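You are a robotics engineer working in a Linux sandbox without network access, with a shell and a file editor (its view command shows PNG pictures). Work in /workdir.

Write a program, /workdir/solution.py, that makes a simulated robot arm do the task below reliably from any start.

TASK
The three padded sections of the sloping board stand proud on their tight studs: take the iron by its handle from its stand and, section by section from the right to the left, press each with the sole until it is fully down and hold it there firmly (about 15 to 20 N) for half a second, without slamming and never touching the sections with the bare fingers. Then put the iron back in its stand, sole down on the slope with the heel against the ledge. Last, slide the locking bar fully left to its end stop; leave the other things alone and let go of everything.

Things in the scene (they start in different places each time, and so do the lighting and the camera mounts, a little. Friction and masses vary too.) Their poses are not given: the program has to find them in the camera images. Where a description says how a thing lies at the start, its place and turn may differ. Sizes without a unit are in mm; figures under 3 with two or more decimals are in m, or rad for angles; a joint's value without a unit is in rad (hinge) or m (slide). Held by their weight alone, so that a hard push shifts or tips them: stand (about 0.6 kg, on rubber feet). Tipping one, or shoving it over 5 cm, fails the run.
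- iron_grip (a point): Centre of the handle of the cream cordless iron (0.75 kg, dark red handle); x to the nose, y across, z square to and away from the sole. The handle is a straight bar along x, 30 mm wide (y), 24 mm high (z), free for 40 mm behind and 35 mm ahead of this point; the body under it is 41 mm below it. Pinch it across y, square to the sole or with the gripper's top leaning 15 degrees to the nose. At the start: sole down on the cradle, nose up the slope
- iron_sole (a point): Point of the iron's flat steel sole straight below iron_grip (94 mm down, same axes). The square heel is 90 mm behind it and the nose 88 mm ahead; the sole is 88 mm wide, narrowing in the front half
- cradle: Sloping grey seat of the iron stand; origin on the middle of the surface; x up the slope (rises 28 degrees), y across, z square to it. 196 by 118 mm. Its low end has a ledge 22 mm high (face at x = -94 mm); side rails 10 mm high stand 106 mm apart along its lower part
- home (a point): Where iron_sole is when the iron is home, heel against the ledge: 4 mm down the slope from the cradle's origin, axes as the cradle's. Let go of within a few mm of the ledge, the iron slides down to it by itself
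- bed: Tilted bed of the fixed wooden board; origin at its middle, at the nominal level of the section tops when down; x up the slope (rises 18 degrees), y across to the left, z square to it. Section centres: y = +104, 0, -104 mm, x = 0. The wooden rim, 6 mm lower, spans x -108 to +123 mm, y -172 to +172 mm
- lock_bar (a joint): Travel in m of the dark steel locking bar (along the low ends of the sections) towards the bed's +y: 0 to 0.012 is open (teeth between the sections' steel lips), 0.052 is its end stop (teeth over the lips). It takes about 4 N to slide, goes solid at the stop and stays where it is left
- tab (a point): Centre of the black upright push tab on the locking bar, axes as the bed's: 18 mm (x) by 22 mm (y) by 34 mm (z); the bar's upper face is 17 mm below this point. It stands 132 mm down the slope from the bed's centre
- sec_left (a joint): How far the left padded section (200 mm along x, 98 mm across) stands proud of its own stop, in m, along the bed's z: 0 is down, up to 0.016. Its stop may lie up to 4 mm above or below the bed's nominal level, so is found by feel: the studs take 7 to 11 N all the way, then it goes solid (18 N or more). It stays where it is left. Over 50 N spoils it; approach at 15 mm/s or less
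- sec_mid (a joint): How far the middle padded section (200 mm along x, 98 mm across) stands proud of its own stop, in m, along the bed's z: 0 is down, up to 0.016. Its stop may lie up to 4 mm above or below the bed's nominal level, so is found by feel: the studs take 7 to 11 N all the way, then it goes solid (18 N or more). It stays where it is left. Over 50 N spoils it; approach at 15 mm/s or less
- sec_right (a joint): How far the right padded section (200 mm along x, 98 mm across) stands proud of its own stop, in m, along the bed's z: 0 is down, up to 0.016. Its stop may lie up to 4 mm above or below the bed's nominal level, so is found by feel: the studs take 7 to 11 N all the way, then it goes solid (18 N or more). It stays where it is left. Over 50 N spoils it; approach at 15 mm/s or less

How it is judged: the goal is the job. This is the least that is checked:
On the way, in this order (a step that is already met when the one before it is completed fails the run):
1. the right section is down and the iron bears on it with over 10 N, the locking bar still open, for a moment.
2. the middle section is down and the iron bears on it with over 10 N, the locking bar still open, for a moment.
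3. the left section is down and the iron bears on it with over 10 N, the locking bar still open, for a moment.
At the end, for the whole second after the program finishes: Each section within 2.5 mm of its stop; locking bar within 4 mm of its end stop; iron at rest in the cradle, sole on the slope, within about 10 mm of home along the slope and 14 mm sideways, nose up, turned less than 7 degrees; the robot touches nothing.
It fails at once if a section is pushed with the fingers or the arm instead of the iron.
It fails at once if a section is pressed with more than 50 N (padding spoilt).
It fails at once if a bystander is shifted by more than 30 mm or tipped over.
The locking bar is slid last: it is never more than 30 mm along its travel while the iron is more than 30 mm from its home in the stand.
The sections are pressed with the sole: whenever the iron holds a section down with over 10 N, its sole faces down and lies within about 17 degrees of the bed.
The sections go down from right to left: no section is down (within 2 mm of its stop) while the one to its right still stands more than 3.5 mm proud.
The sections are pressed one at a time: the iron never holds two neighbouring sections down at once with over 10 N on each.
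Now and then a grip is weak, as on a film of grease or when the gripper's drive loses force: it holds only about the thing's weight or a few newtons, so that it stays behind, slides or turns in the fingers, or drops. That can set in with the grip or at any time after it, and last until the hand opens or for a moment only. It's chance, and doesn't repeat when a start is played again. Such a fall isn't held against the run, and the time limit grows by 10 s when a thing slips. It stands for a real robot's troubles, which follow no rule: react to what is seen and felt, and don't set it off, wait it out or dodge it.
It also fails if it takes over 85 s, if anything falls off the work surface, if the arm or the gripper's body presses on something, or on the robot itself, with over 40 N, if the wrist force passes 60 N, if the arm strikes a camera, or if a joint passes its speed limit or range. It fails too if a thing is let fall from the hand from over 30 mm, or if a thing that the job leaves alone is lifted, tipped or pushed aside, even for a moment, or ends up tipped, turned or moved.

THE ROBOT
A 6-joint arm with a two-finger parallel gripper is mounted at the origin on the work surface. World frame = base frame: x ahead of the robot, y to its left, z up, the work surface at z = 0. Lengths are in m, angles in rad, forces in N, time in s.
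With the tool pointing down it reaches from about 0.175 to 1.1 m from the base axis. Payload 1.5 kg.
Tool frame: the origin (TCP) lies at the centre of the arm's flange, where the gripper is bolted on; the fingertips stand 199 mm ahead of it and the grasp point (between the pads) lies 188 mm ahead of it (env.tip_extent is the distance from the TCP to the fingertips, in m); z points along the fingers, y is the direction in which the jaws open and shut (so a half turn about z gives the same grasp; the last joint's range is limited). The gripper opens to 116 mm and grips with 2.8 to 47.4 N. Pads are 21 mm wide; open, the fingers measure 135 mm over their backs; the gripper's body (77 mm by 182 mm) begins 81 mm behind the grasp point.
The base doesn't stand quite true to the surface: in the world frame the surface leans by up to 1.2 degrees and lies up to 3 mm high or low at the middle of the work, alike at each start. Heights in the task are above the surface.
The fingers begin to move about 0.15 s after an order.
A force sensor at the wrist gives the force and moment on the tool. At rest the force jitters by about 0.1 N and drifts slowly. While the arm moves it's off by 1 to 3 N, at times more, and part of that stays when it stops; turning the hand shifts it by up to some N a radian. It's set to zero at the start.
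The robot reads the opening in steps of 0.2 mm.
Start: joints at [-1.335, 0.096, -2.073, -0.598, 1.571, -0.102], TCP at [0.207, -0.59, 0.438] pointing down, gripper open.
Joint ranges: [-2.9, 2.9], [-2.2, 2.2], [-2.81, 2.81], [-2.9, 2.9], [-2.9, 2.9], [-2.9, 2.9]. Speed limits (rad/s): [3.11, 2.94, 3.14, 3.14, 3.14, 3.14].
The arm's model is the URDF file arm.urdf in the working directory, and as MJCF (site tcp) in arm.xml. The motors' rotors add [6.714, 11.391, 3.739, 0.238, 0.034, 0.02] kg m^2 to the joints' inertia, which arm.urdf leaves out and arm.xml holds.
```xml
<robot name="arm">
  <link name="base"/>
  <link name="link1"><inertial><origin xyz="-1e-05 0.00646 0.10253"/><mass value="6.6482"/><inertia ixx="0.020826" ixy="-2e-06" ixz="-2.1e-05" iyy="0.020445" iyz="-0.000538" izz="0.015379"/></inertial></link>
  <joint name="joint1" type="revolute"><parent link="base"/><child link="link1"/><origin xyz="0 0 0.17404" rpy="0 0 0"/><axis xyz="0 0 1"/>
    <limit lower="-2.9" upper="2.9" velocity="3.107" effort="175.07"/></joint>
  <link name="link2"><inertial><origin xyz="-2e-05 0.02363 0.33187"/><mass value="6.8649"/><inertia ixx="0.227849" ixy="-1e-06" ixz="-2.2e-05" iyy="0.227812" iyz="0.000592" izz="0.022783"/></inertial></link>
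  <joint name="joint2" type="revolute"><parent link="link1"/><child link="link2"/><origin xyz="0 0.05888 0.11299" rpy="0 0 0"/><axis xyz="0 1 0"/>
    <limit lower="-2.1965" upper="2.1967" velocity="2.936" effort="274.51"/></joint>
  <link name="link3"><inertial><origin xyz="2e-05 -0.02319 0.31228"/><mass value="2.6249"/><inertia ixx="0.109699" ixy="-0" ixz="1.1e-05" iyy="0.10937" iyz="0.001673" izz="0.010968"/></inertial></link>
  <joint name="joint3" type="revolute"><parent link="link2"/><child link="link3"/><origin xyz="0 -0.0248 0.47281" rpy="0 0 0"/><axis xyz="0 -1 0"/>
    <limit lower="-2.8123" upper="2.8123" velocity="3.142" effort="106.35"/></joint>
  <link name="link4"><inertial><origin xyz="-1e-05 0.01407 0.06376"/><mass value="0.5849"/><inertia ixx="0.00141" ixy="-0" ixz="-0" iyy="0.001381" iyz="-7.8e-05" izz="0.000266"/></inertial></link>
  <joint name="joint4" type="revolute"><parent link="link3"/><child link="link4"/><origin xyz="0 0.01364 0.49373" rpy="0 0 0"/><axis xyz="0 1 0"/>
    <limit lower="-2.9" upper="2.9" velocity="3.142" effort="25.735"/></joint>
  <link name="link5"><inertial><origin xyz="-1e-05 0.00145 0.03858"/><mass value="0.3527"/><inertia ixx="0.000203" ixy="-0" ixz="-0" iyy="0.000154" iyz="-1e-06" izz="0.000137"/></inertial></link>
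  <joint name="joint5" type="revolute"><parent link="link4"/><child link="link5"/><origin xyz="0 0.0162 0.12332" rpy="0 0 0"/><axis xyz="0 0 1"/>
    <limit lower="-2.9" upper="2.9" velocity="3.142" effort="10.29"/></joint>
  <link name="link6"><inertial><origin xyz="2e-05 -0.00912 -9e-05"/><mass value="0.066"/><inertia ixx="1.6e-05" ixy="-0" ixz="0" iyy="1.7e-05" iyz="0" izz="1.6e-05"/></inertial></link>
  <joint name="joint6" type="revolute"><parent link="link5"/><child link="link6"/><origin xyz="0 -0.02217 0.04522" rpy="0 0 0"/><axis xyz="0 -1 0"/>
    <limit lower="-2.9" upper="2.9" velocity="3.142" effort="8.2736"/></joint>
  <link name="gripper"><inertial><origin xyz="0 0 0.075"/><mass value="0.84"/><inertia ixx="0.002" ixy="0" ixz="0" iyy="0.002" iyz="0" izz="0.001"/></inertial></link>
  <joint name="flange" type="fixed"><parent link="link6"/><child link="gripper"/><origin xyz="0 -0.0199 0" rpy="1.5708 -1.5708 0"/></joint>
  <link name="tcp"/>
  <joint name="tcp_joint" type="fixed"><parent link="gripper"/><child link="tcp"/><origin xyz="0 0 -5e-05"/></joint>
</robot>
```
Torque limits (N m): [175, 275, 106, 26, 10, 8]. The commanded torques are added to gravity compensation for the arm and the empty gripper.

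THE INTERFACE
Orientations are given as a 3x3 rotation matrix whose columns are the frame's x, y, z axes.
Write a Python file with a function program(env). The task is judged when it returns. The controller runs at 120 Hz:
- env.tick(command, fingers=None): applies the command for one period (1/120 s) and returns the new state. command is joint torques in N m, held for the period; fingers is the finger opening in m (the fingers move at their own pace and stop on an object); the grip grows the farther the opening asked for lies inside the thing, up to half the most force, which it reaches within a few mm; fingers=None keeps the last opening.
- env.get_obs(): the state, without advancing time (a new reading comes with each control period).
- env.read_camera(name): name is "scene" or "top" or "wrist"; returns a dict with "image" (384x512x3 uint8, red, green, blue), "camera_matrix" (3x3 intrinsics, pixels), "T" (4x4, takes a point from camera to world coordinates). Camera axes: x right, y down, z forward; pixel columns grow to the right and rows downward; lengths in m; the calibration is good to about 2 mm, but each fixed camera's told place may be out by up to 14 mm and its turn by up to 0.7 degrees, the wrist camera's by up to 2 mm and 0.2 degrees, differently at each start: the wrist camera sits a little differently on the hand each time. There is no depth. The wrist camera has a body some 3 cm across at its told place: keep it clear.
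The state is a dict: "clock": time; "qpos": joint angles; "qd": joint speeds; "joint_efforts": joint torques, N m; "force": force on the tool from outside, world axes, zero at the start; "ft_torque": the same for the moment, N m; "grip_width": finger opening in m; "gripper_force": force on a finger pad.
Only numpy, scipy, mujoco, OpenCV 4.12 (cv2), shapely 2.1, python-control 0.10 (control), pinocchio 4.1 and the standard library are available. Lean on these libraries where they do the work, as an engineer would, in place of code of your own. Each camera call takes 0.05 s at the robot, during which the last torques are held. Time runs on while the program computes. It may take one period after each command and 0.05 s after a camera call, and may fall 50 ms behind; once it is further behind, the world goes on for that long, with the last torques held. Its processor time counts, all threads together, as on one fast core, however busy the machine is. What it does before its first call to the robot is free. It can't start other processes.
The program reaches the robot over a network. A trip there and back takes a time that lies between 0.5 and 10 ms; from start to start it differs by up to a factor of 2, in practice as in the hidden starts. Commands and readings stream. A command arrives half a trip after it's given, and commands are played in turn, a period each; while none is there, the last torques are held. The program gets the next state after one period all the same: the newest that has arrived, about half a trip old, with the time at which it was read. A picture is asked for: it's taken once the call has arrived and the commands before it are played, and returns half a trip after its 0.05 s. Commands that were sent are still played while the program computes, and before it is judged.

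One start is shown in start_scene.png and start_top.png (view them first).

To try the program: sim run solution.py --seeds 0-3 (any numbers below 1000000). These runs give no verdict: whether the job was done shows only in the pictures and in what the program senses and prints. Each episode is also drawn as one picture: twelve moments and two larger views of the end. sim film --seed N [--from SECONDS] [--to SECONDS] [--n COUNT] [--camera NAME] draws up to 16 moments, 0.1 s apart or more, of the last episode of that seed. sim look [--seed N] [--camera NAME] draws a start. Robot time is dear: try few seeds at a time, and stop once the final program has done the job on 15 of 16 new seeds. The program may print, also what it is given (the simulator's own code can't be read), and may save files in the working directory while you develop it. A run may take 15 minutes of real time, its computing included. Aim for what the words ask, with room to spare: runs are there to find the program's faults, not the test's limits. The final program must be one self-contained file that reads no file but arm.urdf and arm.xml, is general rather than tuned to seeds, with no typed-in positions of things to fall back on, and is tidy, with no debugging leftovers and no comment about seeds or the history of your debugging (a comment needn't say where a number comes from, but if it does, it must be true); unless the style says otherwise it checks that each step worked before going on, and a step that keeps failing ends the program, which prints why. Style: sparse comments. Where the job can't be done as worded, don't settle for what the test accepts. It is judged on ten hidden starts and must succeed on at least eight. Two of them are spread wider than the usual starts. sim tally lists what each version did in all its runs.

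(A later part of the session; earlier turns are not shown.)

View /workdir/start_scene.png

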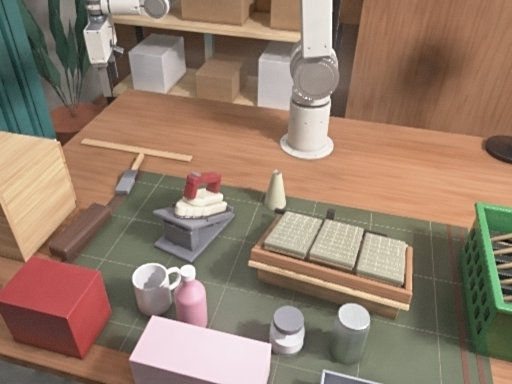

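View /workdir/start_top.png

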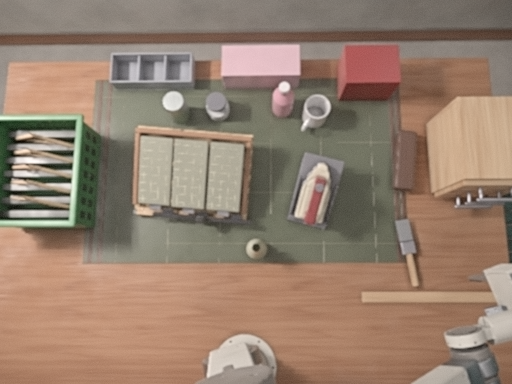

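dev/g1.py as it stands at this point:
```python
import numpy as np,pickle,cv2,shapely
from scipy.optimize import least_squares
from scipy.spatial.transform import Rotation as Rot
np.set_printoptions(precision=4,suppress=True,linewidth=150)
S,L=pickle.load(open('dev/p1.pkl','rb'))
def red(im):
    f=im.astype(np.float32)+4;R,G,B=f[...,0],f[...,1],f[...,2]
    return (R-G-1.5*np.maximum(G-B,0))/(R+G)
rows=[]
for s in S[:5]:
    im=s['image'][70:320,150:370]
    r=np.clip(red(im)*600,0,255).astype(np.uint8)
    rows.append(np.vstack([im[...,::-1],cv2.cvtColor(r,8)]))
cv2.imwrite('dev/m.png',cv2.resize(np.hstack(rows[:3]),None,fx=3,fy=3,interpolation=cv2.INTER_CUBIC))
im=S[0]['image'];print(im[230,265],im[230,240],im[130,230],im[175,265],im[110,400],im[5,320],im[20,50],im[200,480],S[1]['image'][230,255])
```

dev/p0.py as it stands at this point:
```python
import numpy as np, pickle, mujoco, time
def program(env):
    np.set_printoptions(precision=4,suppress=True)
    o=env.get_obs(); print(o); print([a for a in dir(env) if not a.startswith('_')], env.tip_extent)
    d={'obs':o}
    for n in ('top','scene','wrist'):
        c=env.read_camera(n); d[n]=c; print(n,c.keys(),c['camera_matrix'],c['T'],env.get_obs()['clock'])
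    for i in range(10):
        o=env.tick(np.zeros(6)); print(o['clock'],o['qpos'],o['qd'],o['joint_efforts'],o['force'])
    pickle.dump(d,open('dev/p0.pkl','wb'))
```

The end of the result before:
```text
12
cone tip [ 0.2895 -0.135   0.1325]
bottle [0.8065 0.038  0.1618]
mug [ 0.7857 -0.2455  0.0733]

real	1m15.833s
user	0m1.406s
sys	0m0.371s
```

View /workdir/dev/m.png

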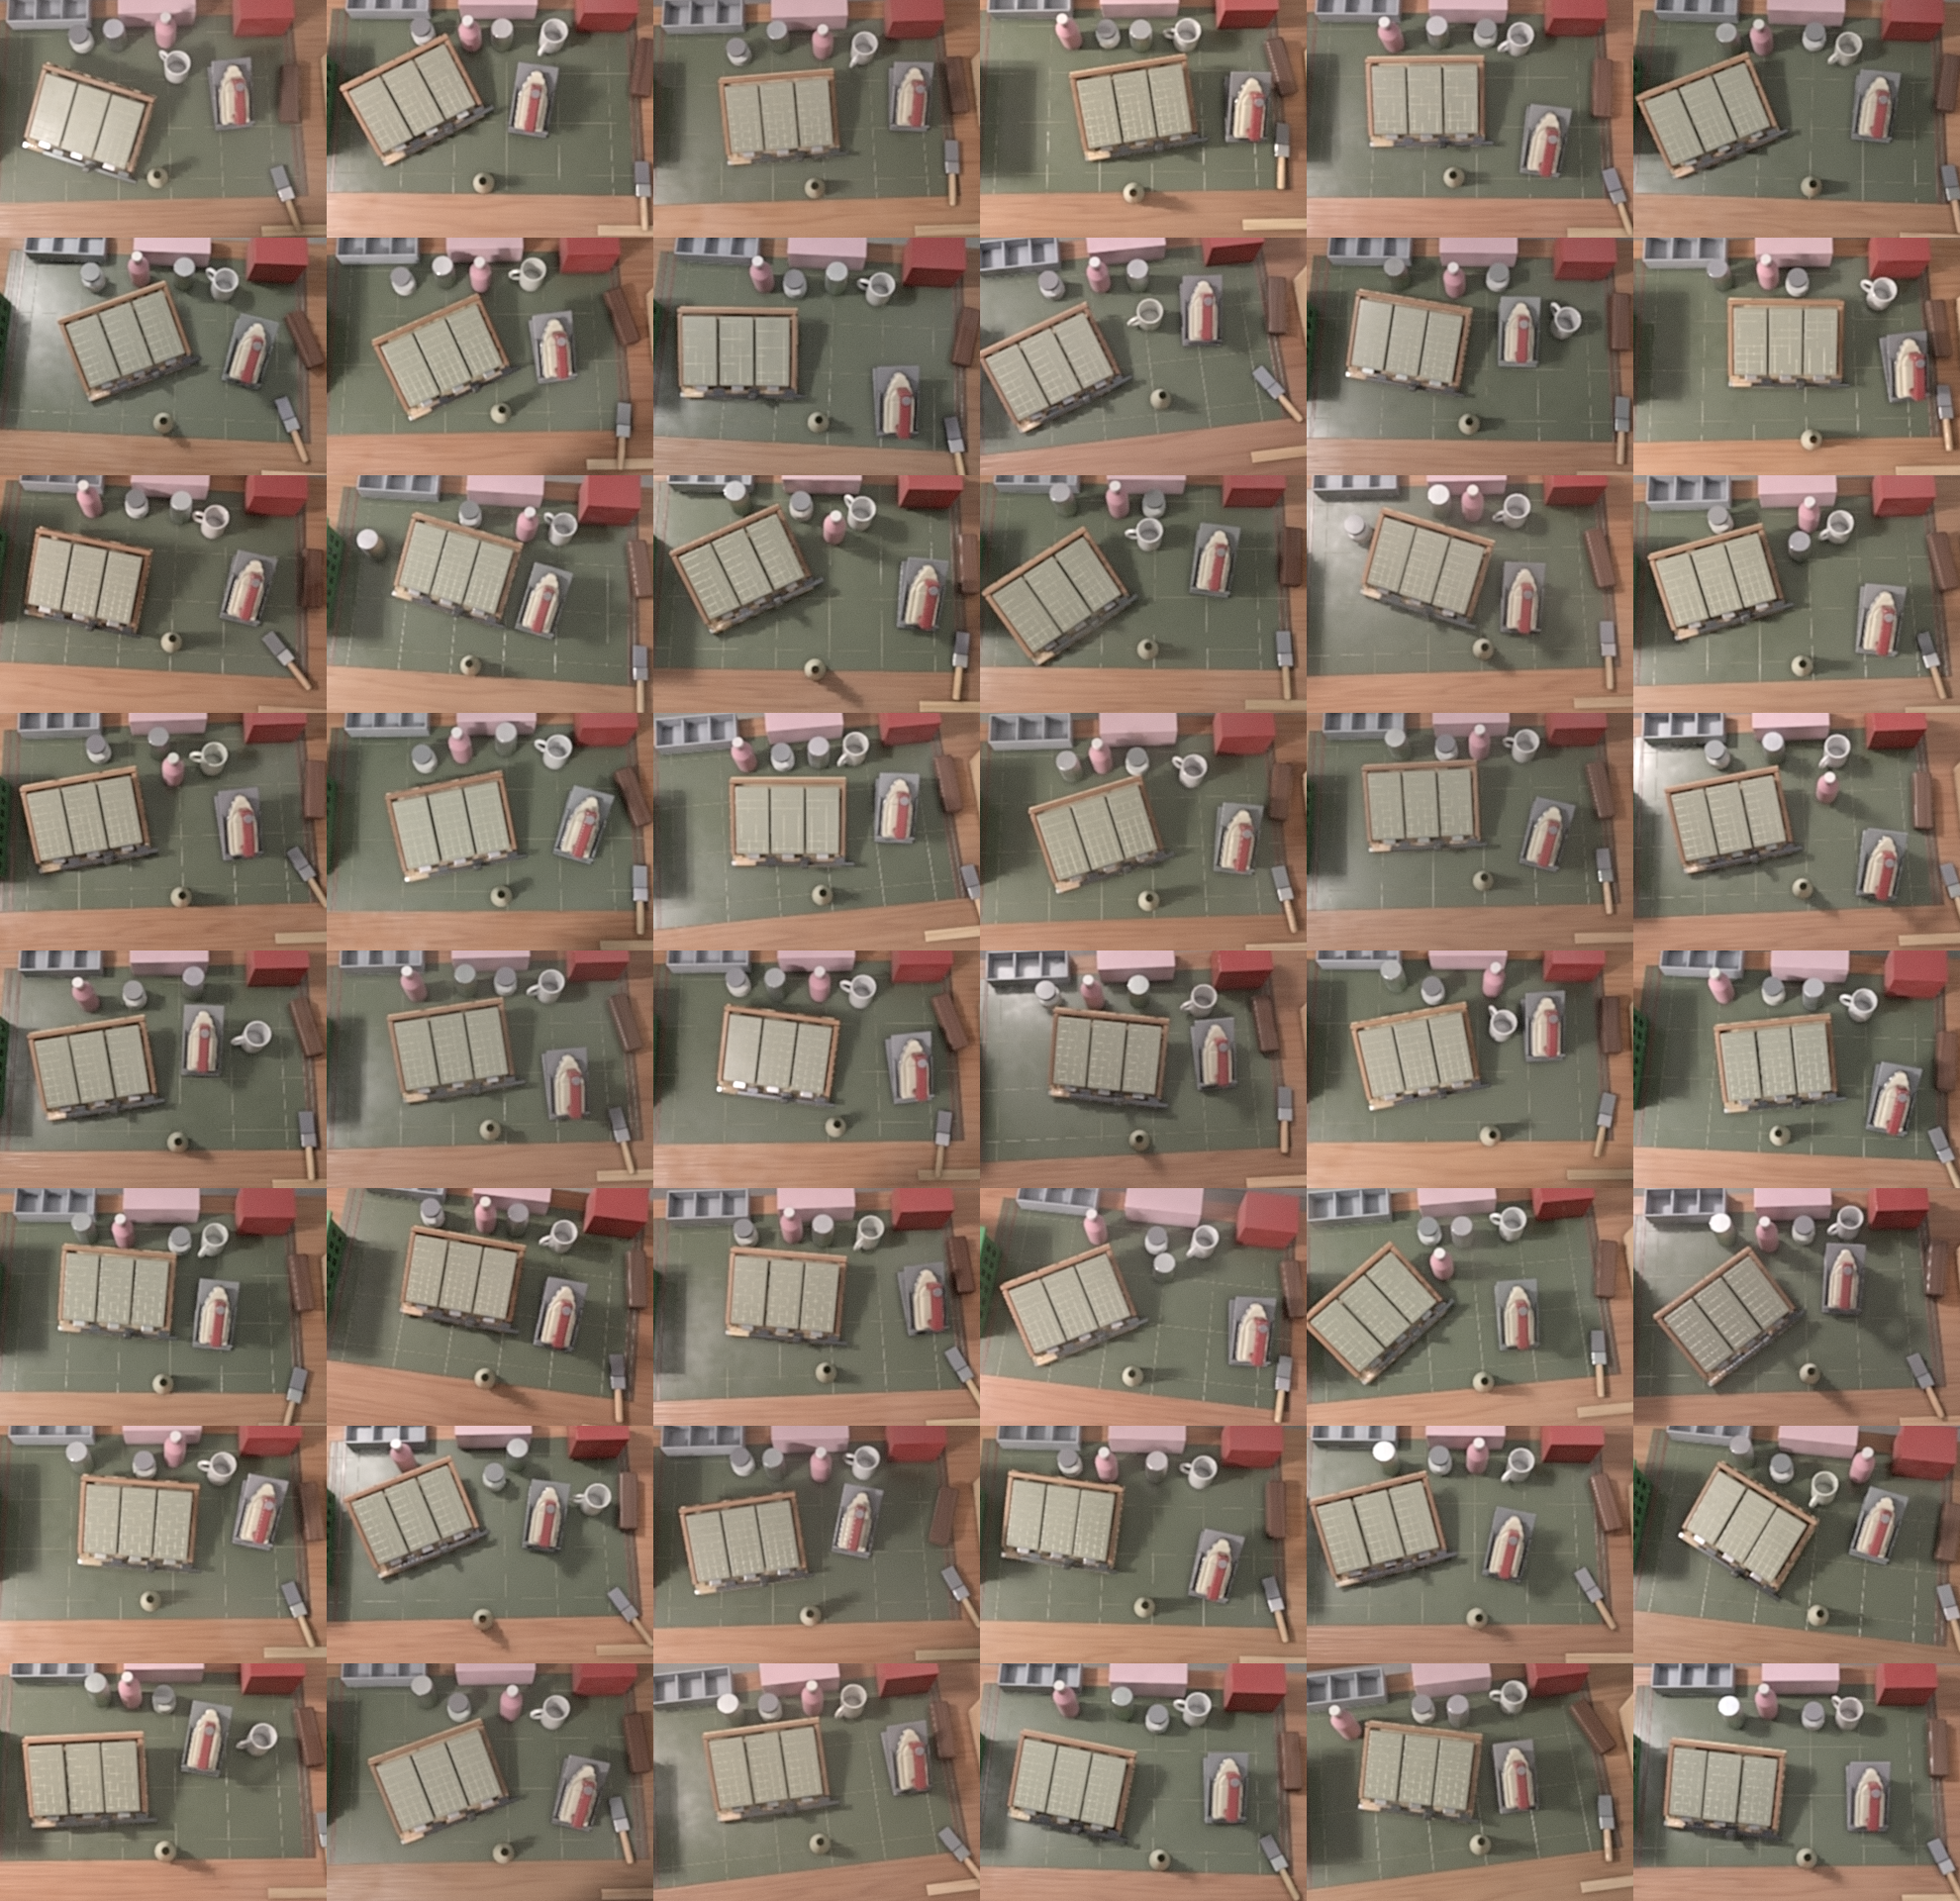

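```bash
cd /workdir; cat > dev/a_head.py <<'E'
"""Press the three board sections with the iron, put the iron back and slide the locking bar."""
import itertools

import cv2
import mujoco
import numpy as np
import shapely
from scipy.ndimage import gaussian_filter1d
from scipy.spatial.transform import Rotation

cv2.setNumThreads(1)

DT = 1 / 120
UP = np.array([0.0, 0.0, 1.0])
DOWN = np.diag([1.0, -1.0, -1.0])

BED_SLOPE = np.radians(18)
CRADLE_SLOPE = np.radians(28)
SECTIONS = {"right": -0.104, "middle": 0.0, "left": 0.104}
SOLE_DEPTH = 0.094
HOME_X = -0.004
PAD_HEIGHT = 0.097  # rough heights of the board and the stand; the wrist views refine them
HANDLE_HEIGHT = 0.150


class Failure(Exception):
    """The job cannot go on."""


# ---------------------------------------------------------------- geometry

def pose(rotation=None, position=(0, 0, 0)):
    T = np.eye(4)
    if rotation is not None:
        T[:3, :3] = rotation
    T[:3, 3] = position
    return T


def shift(x=0.0, y=0.0, z=0.0):
    return pose(position=(x, y, z))


def turn(axes, angles):
    return Rotation.from_euler(axes, angles).as_matrix()


def inv(T):
    return pose(T[:3, :3].T, -T[:3, :3].T @ T[:3, 3])


def apply(T, points):
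    return np.asarray(points) @ T[:3, :3].T + T[:3, 3]


def rotvec(R):
    return cv2.Rodrigues(np.ascontiguousarray(R))[0].ravel()


def rotmat(v):
    return cv2.Rodrigues(np.asarray(v, float))[0]


def heading(T):
    return np.arctan2(T[1, 0], T[0, 0])


def gap(A, B):
    """Distance and angle between two poses."""
    return np.linalg.norm(A[:3, 3] - B[:3, 3]), np.linalg.norm(rotvec(A[:3, :3].T @ B[:3, :3]))


def grid(*axes):
    return np.stack(np.meshgrid(*axes, indexing="ij"), -1).reshape(-1, len(axes)).astype(float)


def rounded_box(xs, ys, zs, radius):
    rays = grid(*[(-1, -0.4, -0.01, 0.01, 0.4, 1)] * 3)
    rays = rays[np.abs(rays).max(1) == 1]
    low, high = np.array([xs, ys, zs]).T
    return np.where(rays > 0, high - radius, low + radius) + radius * rays / np.linalg.norm(rays, axis=1)[:, None]


def cylinder(x, radius, zs):
    a = np.linspace(0, 2 * np.pi, 24, endpoint=False)
    return np.vstack([np.c_[x + radius * np.cos(a), radius * np.sin(a), np.full(24, z)] for z in zs])


E
cat > dev/b_vision.py <<'E'
# ---------------------------------------------------------------- vision

LIGHT, WARM, RED, BLUE = range(4)

HANDLE = [rounded_box((-0.072, 0.062), (-0.015, 0.015), (-0.012, 0.012), 0.004),
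          rounded_box((-0.071, -0.052), (-0.015, 0.015), (-0.052, 0.005), 0.005),
          rounded_box((0.041, 0.059), (-0.015, 0.015), (-0.049, 0.005), 0.005)]
DIAL = cylinder(0.0415, 0.012, (0.012, 0.015))
BODY = [rounded_box((-0.089, 0.0), (-0.042, 0.042), (-0.088, -0.066), 0.003),
        cylinder(0.0, 0.042, (-0.088, -0.067)), cylinder(0.028, 0.035, (-0.088, -0.067)),
        cylinder(0.052, 0.026, (-0.088, -0.067)), cylinder(0.072, 0.015, (-0.088, -0.067))]
SEAT = rounded_box((-0.098, 0.098), (-0.059, 0.059), (-0.008, 0.0), 0.002)


class View:
    """A picture with its camera, as lighting-tolerant colour channels."""

    def __init__(self, shot, blinds=()):
        self.K, self.T, self.blinds = shot["camera_matrix"], shot["T"], list(blinds)
        self.rgb = shot["image"].astype(np.float32)
        r, g, b = cv2.split(self.rgb + 6)
        red = np.clip((r - g - 1.5 * np.maximum(g - b, 0)) / (r + g), 0, 0.25)
        self.channels = cv2.merge([np.log(r + g + b), (r - g) / (r + g), red, (b - g) / (b + g)])

    def project(self, points):
        local = (points - self.T[:3, 3]) @ self.T[:3, :3]
        return local[..., :2] / np.maximum(local[..., 2:], 0.01) * np.diag(self.K)[:2] + self.K[:2, 2]

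    def rays(self, pixels):
        rays = np.c_[pixels, np.ones(len(pixels))] @ np.linalg.inv(self.K).T @ self.T[:3, :3].T
        return rays / np.linalg.norm(rays, axis=1)[:, None]

    def outline(self, points):
        return shapely.convex_hull(shapely.linestrings(self.project(points)))

    def sees(self, pixels):
        seen = np.all((pixels > 4) & (pixels < (507, 370)), axis=1)
        for blind in self.blinds:
            seen &= ~shapely.contains_xy(self.outline(blind), *pixels.T)
        return seen


def sample(image, pixels):
    return cv2.remap(image, pixels.astype(np.float32), None, cv2.INTER_LINEAR, borderMode=cv2.BORDER_REPLICATE)


def template(*patches):
    points = np.vstack([p for p, _ in patches])
    values = np.vstack([np.tile(v, (len(p), 1)) for p, v in patches]).astype(float)
    values -= values.mean(0)
    return points.astype(np.float32), (values / np.linalg.norm(values, axis=0)).astype(np.float32)


span = np.linspace
BOARD_LOOK = (LIGHT, WARM), template(
    (grid(span(-0.088, 0.088, 4), [y + d for y in SECTIONS.values() for d in (-0.037, 0, 0.037)], [0]), (1, 0)),
    (grid(span(-0.08, 0.08, 5), (-0.052, 0.052), [-0.003]), (0, 0.2)),
    (grid(span(-0.09, 0.09, 6), (-0.165, 0.165), [-0.018]), (0.6, 1)),
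    (grid([0.116], span(-0.16, 0.16, 9), [-0.018]), (0.6, 1)),
    (grid([-0.132], span(-0.14, 0.08, 7), [-0.018]), (-0.5, 0)),
    (grid(span(-0.09, 0.09, 4), (-0.195, 0.195), [-0.02]), (0, -0.1)),
    (grid((-0.16, 0.148), span(-0.14, 0.14, 5), [-0.02]), (0, -0.1)))
IRON_LOOK = (LIGHT, RED), template(
    (grid(span(-0.064, 0.02, 7), (-0.007, 0.007), [0.008]), (0, 1)),
    (grid([0.058], (-0.008, 0.008), [0.006]), (0, 1)),
    (grid((-0.062, 0.05), [0], (-0.02, -0.035)), (0, 0.7)),
    (grid((0.039, 0.044), (-0.003, 0.003), [0.015]), (0.4, 0)),
    (grid(span(-0.075, 0.02, 6), (-0.032, 0.032), [-0.06]), (1, 0.1)),
    (grid((0.068, 0.078), (-0.005, 0.005), [-0.068]), (1, 0.1)),
    (grid(span(-0.08, 0.08, 5), (-0.06, 0.06), [-0.09]), (0, 0)),
    (grid((-0.125, 0.115), (-0.02, 0.02), [-0.07]), (0, 0)))


class Matcher:
    """Scores poses (x, y, z, yaw, pitch, roll) by correlating a template with the views."""

    def __init__(self, look, views, near, blur):
        channels, (self.points, self.values) = look
        self.views = views
        self.images = [cv2.GaussianBlur(np.ascontiguousarray(v.channels[..., channels]), (0, 0),
                                        blur * v.K[0, 0] / np.linalg.norm(v.T[:3, 3] - near)) for v in views]

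    def score(self, poses):
        world = self.points @ turn("ZYX", poses[:, 3:]).astype(np.float32).transpose(0, 2, 1)
        world += poses[:, None, :3].astype(np.float32)
        total = 0
        for view, image in zip(self.views, self.images):
            P = (view.K @ inv(view.T)[:3]).astype(np.float32)
            h = cv2.transform(world, P)
            for seen, wanted in zip(cv2.split(sample(image, h[..., :2] / h[..., 2:])), self.values.T):
                spread = np.sqrt(len(wanted)) * (seen.std(1) + 0.01)
                total = total + np.einsum("ij,j->i", seen, wanted) / spread
        return total / (2 * len(self.views))

    def best(self, poses, steps, keep=4):
        """Climbs from the best few poses; returns the winner and its score."""
        scores = np.concatenate([self.score(poses[i:i + 4000]) for i in range(0, len(poses), 4000)])
        moves = np.random.default_rng(0).uniform(-1, 1, (80, 6)) * steps
        moves[0] = 0
        winners = []
        for x in poses[np.argsort(-scores)[:keep]]:
            for scale in (1, -1, 0.6, -0.6, 0.3, -0.3, 0.15):
                trial = self.score(x + scale * moves)
                x = x + scale * moves[trial.argmax()]
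            winners.append((trial.max(), x))
        score, x = max(winners, key=lambda w: w[0])
        return pose(turn("ZYX", x[3:]), x[:3]), score


def contour(view, T, part, hidden_by=(), within=None):
    """Points of a convex part's visible outline, with the outward normals in the picture."""
    pixels = view.project(apply(T, part))
    hull = cv2.convexHull(pixels.astype(np.float32), returnPoints=False).ravel()
    hull = np.r_[hull, hull[0]]
    sides = np.diff(pixels[hull], axis=0)
    lengths = np.linalg.norm(sides, axis=1)
    arc = np.r_[0, np.cumsum(lengths)]
    stations = np.arange(1.0, arc[-1], 3.0)
    i = np.searchsorted(arc, stations) - 1
    points = part[hull[i]] + ((stations - arc[i]) / lengths[i])[:, None] * (part[hull[i + 1]] - part[hull[i]])
    normals = sides[i, ::-1] * (1, -1) / lengths[i, None]
    outside = view.project(apply(T, points)) + 2 * normals
    keep = view.sees(outside)
    for other in hidden_by:
        keep &= ~shapely.contains_xy(other, *outside.T)
    if within is not None:
        keep &= shapely.contains_xy(within, *outside.T)
    return points[keep], normals[keep]


def profiles(image, pixels, normals, reach):
    steps = np.arange(-reach - 2, reach + 2.01, 0.5)
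    along = normals[:, ::-1] * (1, -1)
    line = pixels[:, None] + steps[:, None] * normals[:, None]
    return sum(sample(image, line + k * along[:, None]) for k in (-1, 0, 1)) / 3, steps[4:-4]


def peaks(response, steps, floor):
    i = response.argmax(1)
    inner = np.clip(i, 1, len(steps) - 2)
    a, b, c = (response[np.arange(len(i)), inner + k] for k in (-1, 0, 1))
    offsets = steps[inner] + 0.25 * (c - a) / np.maximum(2 * b - a - c, 1e-6)
    return offsets, (i == inner) & (b > floor)


def find_edges(view, T, points, normals, reach, channel, contrast):
    """Sharpest edge along each normal across which the channel drops by about `contrast`."""
    if not len(points):
        return points, normals, np.zeros(0), np.zeros(0, bool)
    pixels = view.project(apply(T, points))
    colour, steps = profiles(view.rgb, pixels, normals, reach)
    inside = profiles(view.channels, pixels, normals, reach)[0][..., channel]
    sharpness = np.linalg.norm(gaussian_filter1d(colour, 1.3, axis=1, order=1), axis=2)[:, 4:-4]
    drop = np.clip((inside[:, :-8] - inside[:, 8:]) / contrast, 0, 1)
    return points, normals, *peaks(sharpness * drop ** 2, steps, 2.0)


def find_lines(view, T, points, direction, reach):
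    """Thin bright line across each point."""
    pixels = view.project(apply(T, points))
    along = view.project(apply(T, points + 0.001 * np.array(direction))) - pixels
    normals = along[:, ::-1] * (1, -1) / np.linalg.norm(along, axis=1)[:, None]
    light, steps = profiles(view.rgb[..., 0], pixels, normals, reach)
    light = gaussian_filter1d(light, 1.0, axis=1)
    offsets, found = peaks(light[:, 4:-4] - np.maximum(light[:, :-8], light[:, 8:]), steps, 4.0)
    return points, normals, offsets, found & view.sees(pixels)


def iron_marks(view, T, reach):
    handle = [view.outline(apply(T, part)) for part in HANDLE]
    body = [view.outline(apply(T, part)) for part in BODY]
    dial = view.outline(apply(T, DIAL))
    marks = [find_edges(view, T, *contour(view, T, part, handle + [dial]), reach, RED, 0.15) for part in HANDLE]
    marks.append(find_edges(view, T, *contour(view, T, DIAL, within=handle[0]), reach, RED, -0.15))
    return marks + [find_edges(view, T, *contour(view, T, part, handle + body), reach, WARM, 0.02) for part in BODY]


def seat_marks(view, T, reach):
    iron = T @ shift(HOME_X, 0, SOLE_DEPTH)
    hidden = [view.outline(apply(iron, part)).buffer(5) for part in HANDLE + BODY]
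    points, normals = contour(view, T, SEAT, hidden)
    clear = points[:, 0] > -0.08
    return [find_edges(view, T, points[clear], normals[clear], reach, BLUE, 0.04)]


def grid_marks(view, T, reach, heights):
    marks = []
    for y, z in zip(SECTIONS.values(), heights):
        lengthwise = grid(span(-0.072, 0.072, 7), (-0.033, -0.011, 0.011, 0.033), [0]) + (0, y, z)
        crosswise = grid(span(-0.084, 0.084, 8), (-0.022, 0, 0.022), [0]) + (0, y, z)
        marks += [find_lines(view, T, lengthwise, (1, 0, 0), reach), find_lines(view, T, crosswise, (0, 1, 0), reach)]
    return marks


def refine(views, start, marker, slack, reaches=(7, 5, 3, 3), sections=False):
    """Fits a pose to image marks, within about `slack` (own axes; m, rad) of the start.

    Returns the pose, the share of marks that agree, and the sections' height offsets if asked for.
    """
    slack = np.r_[slack, [0.004] * 3 * sections]
    x, T = np.zeros(len(slack)), start
    for reach in reaches:
        rows, offsets, found = [], [], []
        for view in views:
            marks = marker(view, T, reach, x[6:]) if sections else marker(view, T, reach)
            points, normals, offset, ok = (np.concatenate(column) for column in zip(*marks))
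            pixels = view.project(apply(T, points))
            slope = np.stack([np.sum((view.project(apply(T, points + 1e-5 * e)) - pixels) * normals, 1) / 1e-5
                              for e in np.eye(3)], 1)
            own = np.abs(points[:, 1:2] - list(SECTIONS.values())) < 0.05
            rows.append(np.c_[slope, np.cross(points, slope), own * slope[:, 2:]][:, :len(x)])
            offsets.append(offset)
            found.append(ok)
        found = np.concatenate(found)
        J, r = np.vstack(rows)[found], np.concatenate(offsets)[found]
        step, weights = np.zeros(len(x)), np.ones(len(r))
        for width in (reach, reach / 2, reach / 4, reach / 4):
            weights = 0.25 / (1 + ((r - J @ step) / width) ** 2) ** 2
            step = np.linalg.solve(np.einsum("ni,n,nj->ij", J, weights, J) + np.diag(slack ** -2.0),
                                   np.einsum("ni,n->i", J, weights * r) - x / slack ** 2)
        x = x + step
        T = T @ pose(rotmat(step[3:6]), step[:3])
    return T, np.sum(np.abs(r - J @ step) < 1.0) / max(len(found), 40), x[6:]


def spot(look, view, height, slope):
    """Rough pose, from the top camera, of a thing that slopes up away from the robot."""
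    poses = grid(np.arange(0.3, 0.85, 0.016), np.arange(-0.6, 0.6, 0.016), [height],
                 np.radians(np.arange(-60, 61, 10)), [-slope], [0])
    matcher = Matcher(look, [view], np.array([0.55, 0, height]), 0.005)
    return matcher.best(poses, np.array([0.012, 0.012, 0, 0.12, 0, 0]), keep=8)


def home_in(look, views, guess, slope):
    """Better pose near a rough one, from close views."""
    offsets = grid(*[span(-0.04, 0.04, 9)] * 2, (-0.012, 0, 0.012), (-0.1, 0, 0.1), [0], [0])
    matcher = Matcher(look, views, guess[:3, 3], 0.003)
    return matcher.best(np.r_[guess[:3, 3], heading(guess), -slope, 0] + offsets,
                        np.array([0.007, 0.007, 0.009, 0.07, 0, 0]))


E
cat > dev/t1.py <<'E'
exec(open('dev/a_head.py').read()+open('dev/b_vision.py').read())
import pickle,time
np.set_printoptions(precision=4,suppress=True,linewidth=150)
def show(T): return np.r_[T[:3,3]*1e3,Rotation.from_matrix(T[:3,:3]).as_euler('ZYX',degrees=True)].round(2)
def draw(view,T,marks,k=3,im=None):
    if im is None: im=cv2.resize(view.rgb[...,::-1].astype(np.uint8),None,fx=k,fy=k,interpolation=cv2.INTER_CUBIC)
    for p,n,o,ok in marks:
        if not len(p): continue
        u=view.project(apply(T,p))
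        for a,b,g in zip(u,u+n*o[:,None],ok):
            a=tuple(((a+.5)*k-.5).round().astype(int));b=tuple(((b+.5)*k-.5).round().astype(int))
            if g: cv2.line(im,a,b,(255,0,0))
            cv2.circle(im,a,1,(0,255,0) if g else (0,0,0),-1)
    return im
if __name__=='__main__':
  S,L=pickle.load(open('dev/p1.pkl','rb'));d=pickle.load(open('dev/p0.pkl','rb'))
  V=[View(s) for s in S];top=View(d['top'])
  t=time.time();B,s=spot(BOARD_LOOK,top,PAD_HEIGHT,BED_SLOPE);print(show(B),s,time.time()-t)
  t=time.time();I,s=spot(IRON_LOOK,top,HANDLE_HEIGHT,CRADLE_SLOPE);print(show(I),s,time.time()-t)
  for ids in ([5,6],[5,7],[6,7],[5],[8,9],[5,6,7,8,9]):
    vs=[V[i] for i in ids]
    t=time.time();B1,s=home_in(BOARD_LOOK,vs,B,BED_SLOPE);print(ids,show(B1),s,time.time()-t)
    t=time.time();B2,s,h=refine(vs,B1,grid_marks,[.02]*3+[.015,.015,.1],sections=True);print('   ',show(B2),s,h,time.time()-t)
  for ids in ([0,1],[1,2],[0,3],[0],[0,1,2,3,4]):
    vs=[V[i] for i in ids]
    t=time.time();I1,s=home_in(IRON_LOOK,vs,I,CRADLE_SLOPE);print(ids,show(I1),s,time.time()-t)
    t=time.time();I2,s,h=refine(vs,I1,iron_marks,[.02]*3+[.1,.1,.1]);print('   ',show(I2),s,time.time()-t)
    C,s,h=refine(vs,I2@shift(-HOME_X,0,-SOLE_DEPTH),seat_marks,[.005,.01,.001,.005,.005,.1]);print('   seat',show(inv(C)@I2),s)
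  o=[draw(v,C,seat_marks(v,C,3),im=draw(v,I2,iron_marks(v,I2,3)))[150:1000,480:1080] for v in V[:5]]
  cv2.imwrite('dev/m.png',np.vstack([np.hstack(o[:3]),np.hstack(o[3:]+[o[0]*0])]))
E
OMP_NUM_THREADS=1 python dev/t1.py
```

View /workdir/dev/m.png

```text
[558.36 128.14  97.   -16.09 -18.    -0.  ] 0.7858353142079137 0.22580432891845703
[ 468.13 -281.92  150.      1.12  -28.      0.  ] 0.7592529577692553 0.14686870574951172
[5, 6] [545.7  125.22  97.77 -14.44 -18.     0.  ] 0.7489274575104525 0.03056621551513672
    [544.19 128.6   96.43 -15.17 -17.77  -0.23] 0.9551282051282052 [ 0.001   0.0016 -0.0026] 0.0261075496673584
[5, 7] [546.14 126.    97.54 -14.63 -18.     0.  ] 0.7203128797429834 0.03108072280883789
    [544.27 128.56  95.92 -15.14 -17.94  -0.2 ] 0.7756410256410257 [ 0.0006  0.0017 -0.0023] 0.028234004974365234
[6, 7] [545.95 125.79  98.94 -15.01 -18.     0.  ] 0.7745199541686141 0.028854846954345703
    [544.21 128.45  96.55 -15.23 -17.84  -0.31] 0.8012820512820513 [ 0.0006  0.0015 -0.0022] 0.02497577667236328
[5] [547.44 124.47  93.43 -13.52 -18.    -0.  ] 0.7064046229287373 0.019444704055786133
    [544.36 128.49  95.53 -15.13 -17.97   0.13] 0.9230769230769231 [ 0.0013  0.0011 -0.0023] 0.016771793365478516
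[8, 9] [545.12 127.35 100.97 -15.12 -18.     0.  ] 0.604330298012409 0.03359246253967285
    [544.37 128.3   95.82 -15.12 -17.82  -0.5 ] 0.7916666666666666 [ 0.0004  0.0016 -0.0022] 0.024717330932617188
[5, 6, 7, 8, 9] [545.65 125.95  98.41 -14.65 -18.     0.  ] 0.6894716451155474 0.06614279747009277
    [544.2  128.48  96.1  -15.13 -17.8   -0.44] 0.8256410256410256 [ 0.0005  0.0017 -0.0022] 0.06507158279418945
[0, 1] [ 467.8  -281.08  128.98    1.45  -28.      0.  ] 0.769118890533159 0.024290084838867188
    [ 460.02 -281.31  147.71    0.84  -28.53   -0.38] 0.6282467532467533 0.0436406135559082
   seat [-4.05 -0.68 94.22  0.42 -0.04  0.02] 0.6186440677966102
[1, 2] [ 466.77 -282.54  131.29    0.95  -28.      0.  ] 0.724212840523256 0.024310588836669922
    [ 459.79 -282.86  148.7     0.16  -28.11    2.09] 0.5299295774647887 0.04311227798461914
   seat [-4.4   2.41 93.9  -1.11  0.01  0.02] 0.4057971014492754
[0, 3] [ 459.2  -280.63  150.06    1.69  -28.     -0.  ] 0.8524566218599646 0.023279905319213867
    [ 458.7  -281.12  151.17    0.55  -28.17   -0.26] 0.7210776545166403 0.043237924575805664
   seat [-3.97  0.08 93.82  0.35 -0.01 -0.01] 0.5440613026819924
[0] [ 471.48 -282.1   120.95    2.84  -28.     -0.  ] 0.858291365644327 0.015020370483398438
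    [ 458.96 -281.21  150.46    0.78  -28.29   -0.25] 0.7933130699088146 0.022533178329467773
   seat [-3.91  0.08 93.98  0.53 -0.01  0.  ] 0.706766917293233
[0, 1, 2, 3, 4] [ 463.6  -283.74  133.38    3.3   -28.      0.  ] 0.715462594837201 0.051038503646850586
    [ 459.24 -281.16  149.83    0.63  -28.14   -0.2 ] 0.5227123107307439 0.1076347827911377
   seat [-4.27 -0.06 94.3   0.04 -0.08  0.04] 0.5467980295566502
```

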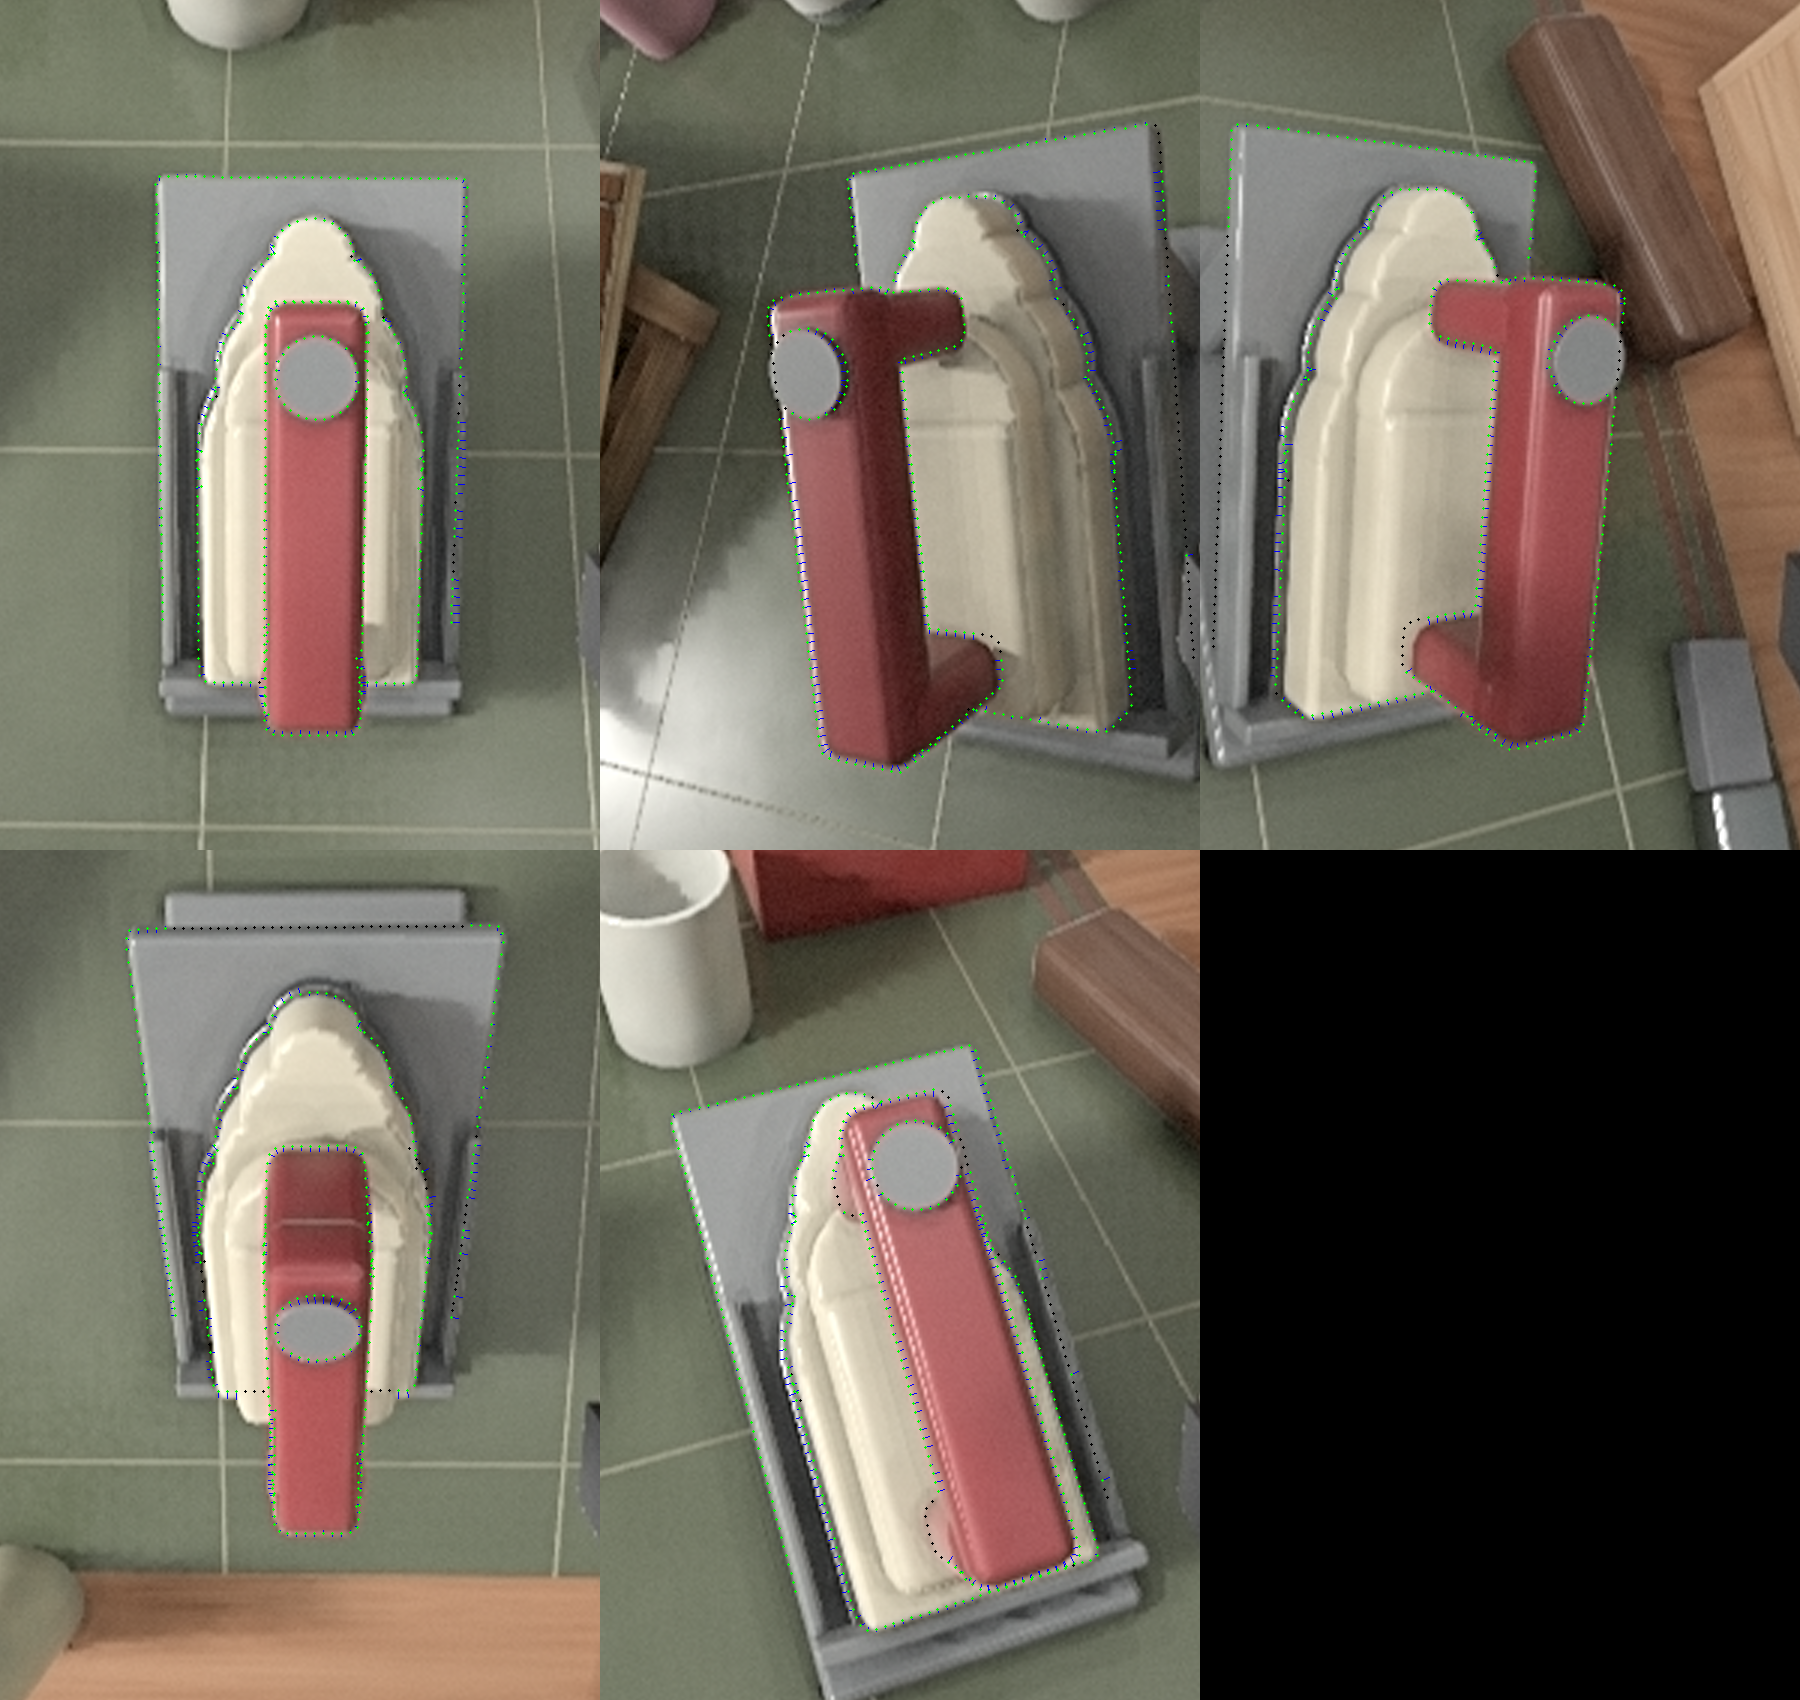

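```bash
cd /workdir; export OMP_NUM_THREADS=1; cat > dev/t2.py <<'E'
__name__='x'
exec(open('dev/t1.py').read())
S,L=pickle.load(open('dev/p1.pkl','rb'));V=[View(s) for s in S[:5]]
I=pose(turn('ZYX',np.radians([.6,-28.1,-.2])),[.4592,-.2812,.1498])
g=dict(x0=-72,x1=62,r=5,p0=-71,p1=-53,pw=15,pz=-50,r2=6,f0=41,f1=59,fz=-49,dr=12,dz=15,bx=-89,bw=42,bz=-66,c0x=0,c0r=42,c1x=28,c1r=35,c2x=52,c2r=26,c3x=72,c3r=15,cz=-67,lo=-88)
def build(g):
    global DIAL
    G=type('G',(),{k:v/1e3 for k,v in g.items()})
    HANDLE[:]=[rounded_box((G.x0,G.x1),(-.015,.015),(-.012,.012),G.r),rounded_box((G.p0,G.p1),(-G.pw,G.pw),(G.pz,.005),G.r2),rounded_box((G.f0,G.f1),(-G.pw,G.pw),(G.fz,.005),G.r2)]
    DIAL=cylinder(.0415,G.dr,(.012,G.dz))
    BODY[:]=[rounded_box((G.bx,0),(-G.bw,G.bw),(G.lo,G.bz),.003)]+[cylinder(g[f'c{i}x']/1e3,g[f'c{i}r']/1e3,(G.lo,G.cz)) for i in range(4)]
def cost(g,Ts):
    build(g);c=[]
    for v,T in zip(V,Ts):
        for p,n,o,ok in iron_marks(v,T,3): c.append(np.where(ok,np.minimum(abs(o),2),2))
    return np.concatenate(c).mean()
for it in range(6):
    build(g);I=refine(V,I,iron_marks,[.02]*3+[.1]*3,(3,3))[0]
    Ts=[refine([v],I,iron_marks,[.001,.001,.0002,.002,.002,.005],(3,3))[0] for v in V]
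    c=cost(g,Ts)
    for k in g:
        for d in (.5,-.5,1.5,-1.5):
            h=dict(g);h[k]+=d;e=cost(h,Ts)
            if e<c-2e-4: g,c=h,e
    print(c,show(I),g)
for T in Ts: print(show(inv(I)@T))
E
python dev/t2.py
```

```text
0.7696071182089748 [ 458.95 -281.13  150.49    0.53  -28.1    -0.06] {'x0': -71.5, 'x1': 62, 'r': 7.0, 'p0': -71.5, 'p1': -52.5, 'pw': 15.5, 'pz': -49.5, 'r2': 6.5, 'f0': 39.0, 'f1': 59, 'fz': -49, 'dr': 12, 'dz': 15, 'bx': -89.5, 'bw': 42.5, 'bz': -65.5, 'c0x': 2.0, 'c0r': 42, 'c1x': 28, 'c1r': 35.5, 'c2x': 52, 'c2r': 26, 'c3x': 72, 'c3r': 15.5, 'cz': -68.5, 'lo': -88}
0.7116864022029226 [ 458.94 -281.32  150.23    0.65  -28.13    0.09] {'x0': -72.0, 'x1': 62.5, 'r': 7.0, 'p0': -71.5, 'p1': -52.5, 'pw': 15.5, 'pz': -49.5, 'r2': 6.5, 'f0': 39.5, 'f1': 59, 'fz': -48.5, 'dr': 12, 'dz': 15, 'bx': -89.5, 'bw': 42.5, 'bz': -65.5, 'c0x': 4.0, 'c0r': 42, 'c1x': 28, 'c1r': 35.5, 'c2x': 52.5, 'c2r': 26.5, 'c3x': 72, 'c3r': 15.5, 'cz': -69.0, 'lo': -89.5}
0.6955152987062534 [ 459.11 -281.34  149.98    0.63  -28.09    0.06] {'x0': -72.0, 'x1': 62.5, 'r': 7.0, 'p0': -71.5, 'p1': -52.5, 'pw': 15.5, 'pz': -49.0, 'r2': 6.5, 'f0': 39.5, 'f1': 59, 'fz': -48.5, 'dr': 12, 'dz': 15, 'bx': -89.5, 'bw': 43.0, 'bz': -65.5, 'c0x': 4.0, 'c0r': 42, 'c1x': 28, 'c1r': 36.0, 'c2x': 52.0, 'c2r': 26.5, 'c3x': 72, 'c3r': 15.5, 'cz': -69.0, 'lo': -91.5}
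0.6794743316275705 [ 459.11 -281.35  149.91    0.61  -28.11    0.1 ] {'x0': -72.0, 'x1': 62.5, 'r': 7.0, 'p0': -71.5, 'p1': -52.0, 'pw': 15.5, 'pz': -48.5, 'r2': 6.5, 'f0': 39.5, 'f1': 59, 'fz': -49.0, 'dr': 12, 'dz': 15, 'bx': -89.5, 'bw': 43.0, 'bz': -65.0, 'c0x': 4.0, 'c0r': 42, 'c1x': 28.5, 'c1r': 35.5, 'c2x': 51.5, 'c2r': 26.5, 'c3x': 72, 'c3r': 15.5, 'cz': -69.0, 'lo': -91.5}
0.6737934834312623 [ 459.07 -281.35  149.93    0.59  -28.18    0.05] {'x0': -72.0, 'x1': 62.5, 'r': 7.0, 'p0': -71.5, 'p1': -52.0, 'pw': 15.5, 'pz': -48.0, 'r2': 6.5, 'f0': 39.5, 'f1': 59, 'fz': -49.0, 'dr': 12, 'dz': 15, 'bx': -89.5, 'bw': 43.0, 'bz': -65.5, 'c0x': 4.0, 'c0r': 42, 'c1x': 29.0, 'c1r': 35.5, 'c2x': 51.5, 'c2r': 26.5, 'c3x': 72, 'c3r': 15.5, 'cz': -69.0, 'lo': -91.5}
0.6692835979419469 [ 459.08 -281.36  149.92    0.62  -28.14    0.06] {'x0': -72.0, 'x1': 62.5, 'r': 7.0, 'p0': -71.5, 'p1': -52.0, 'pw': 15.5, 'pz': -48.0, 'r2': 6.5, 'f0': 39.5, 'f1': 59, 'fz': -49.0, 'dr': 12, 'dz': 15, 'bx': -89.5, 'bw': 43.0, 'bz': -65.5, 'c0x': 4.0, 'c0r': 42, 'c1x': 29.5, 'c1r': 35.5, 'c2x': 51.5, 'c2r': 26.5, 'c3x': 72, 'c3r': 15.5, 'cz': -69.0, 'lo': -91.5}
[-0.    0.06 -0.01  0.07  0.   -0.01]
[ 0.07 -0.45 -0.02  0.07 -0.01 -0.  ]
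[ 0.05 -0.66  0.03 -0.02  0.01 -0.01]
[-0.73  0.18  0.03 -0.14  0.    0.01]
[-0.02  0.53 -0.03  0.06  0.01  0.01]
```

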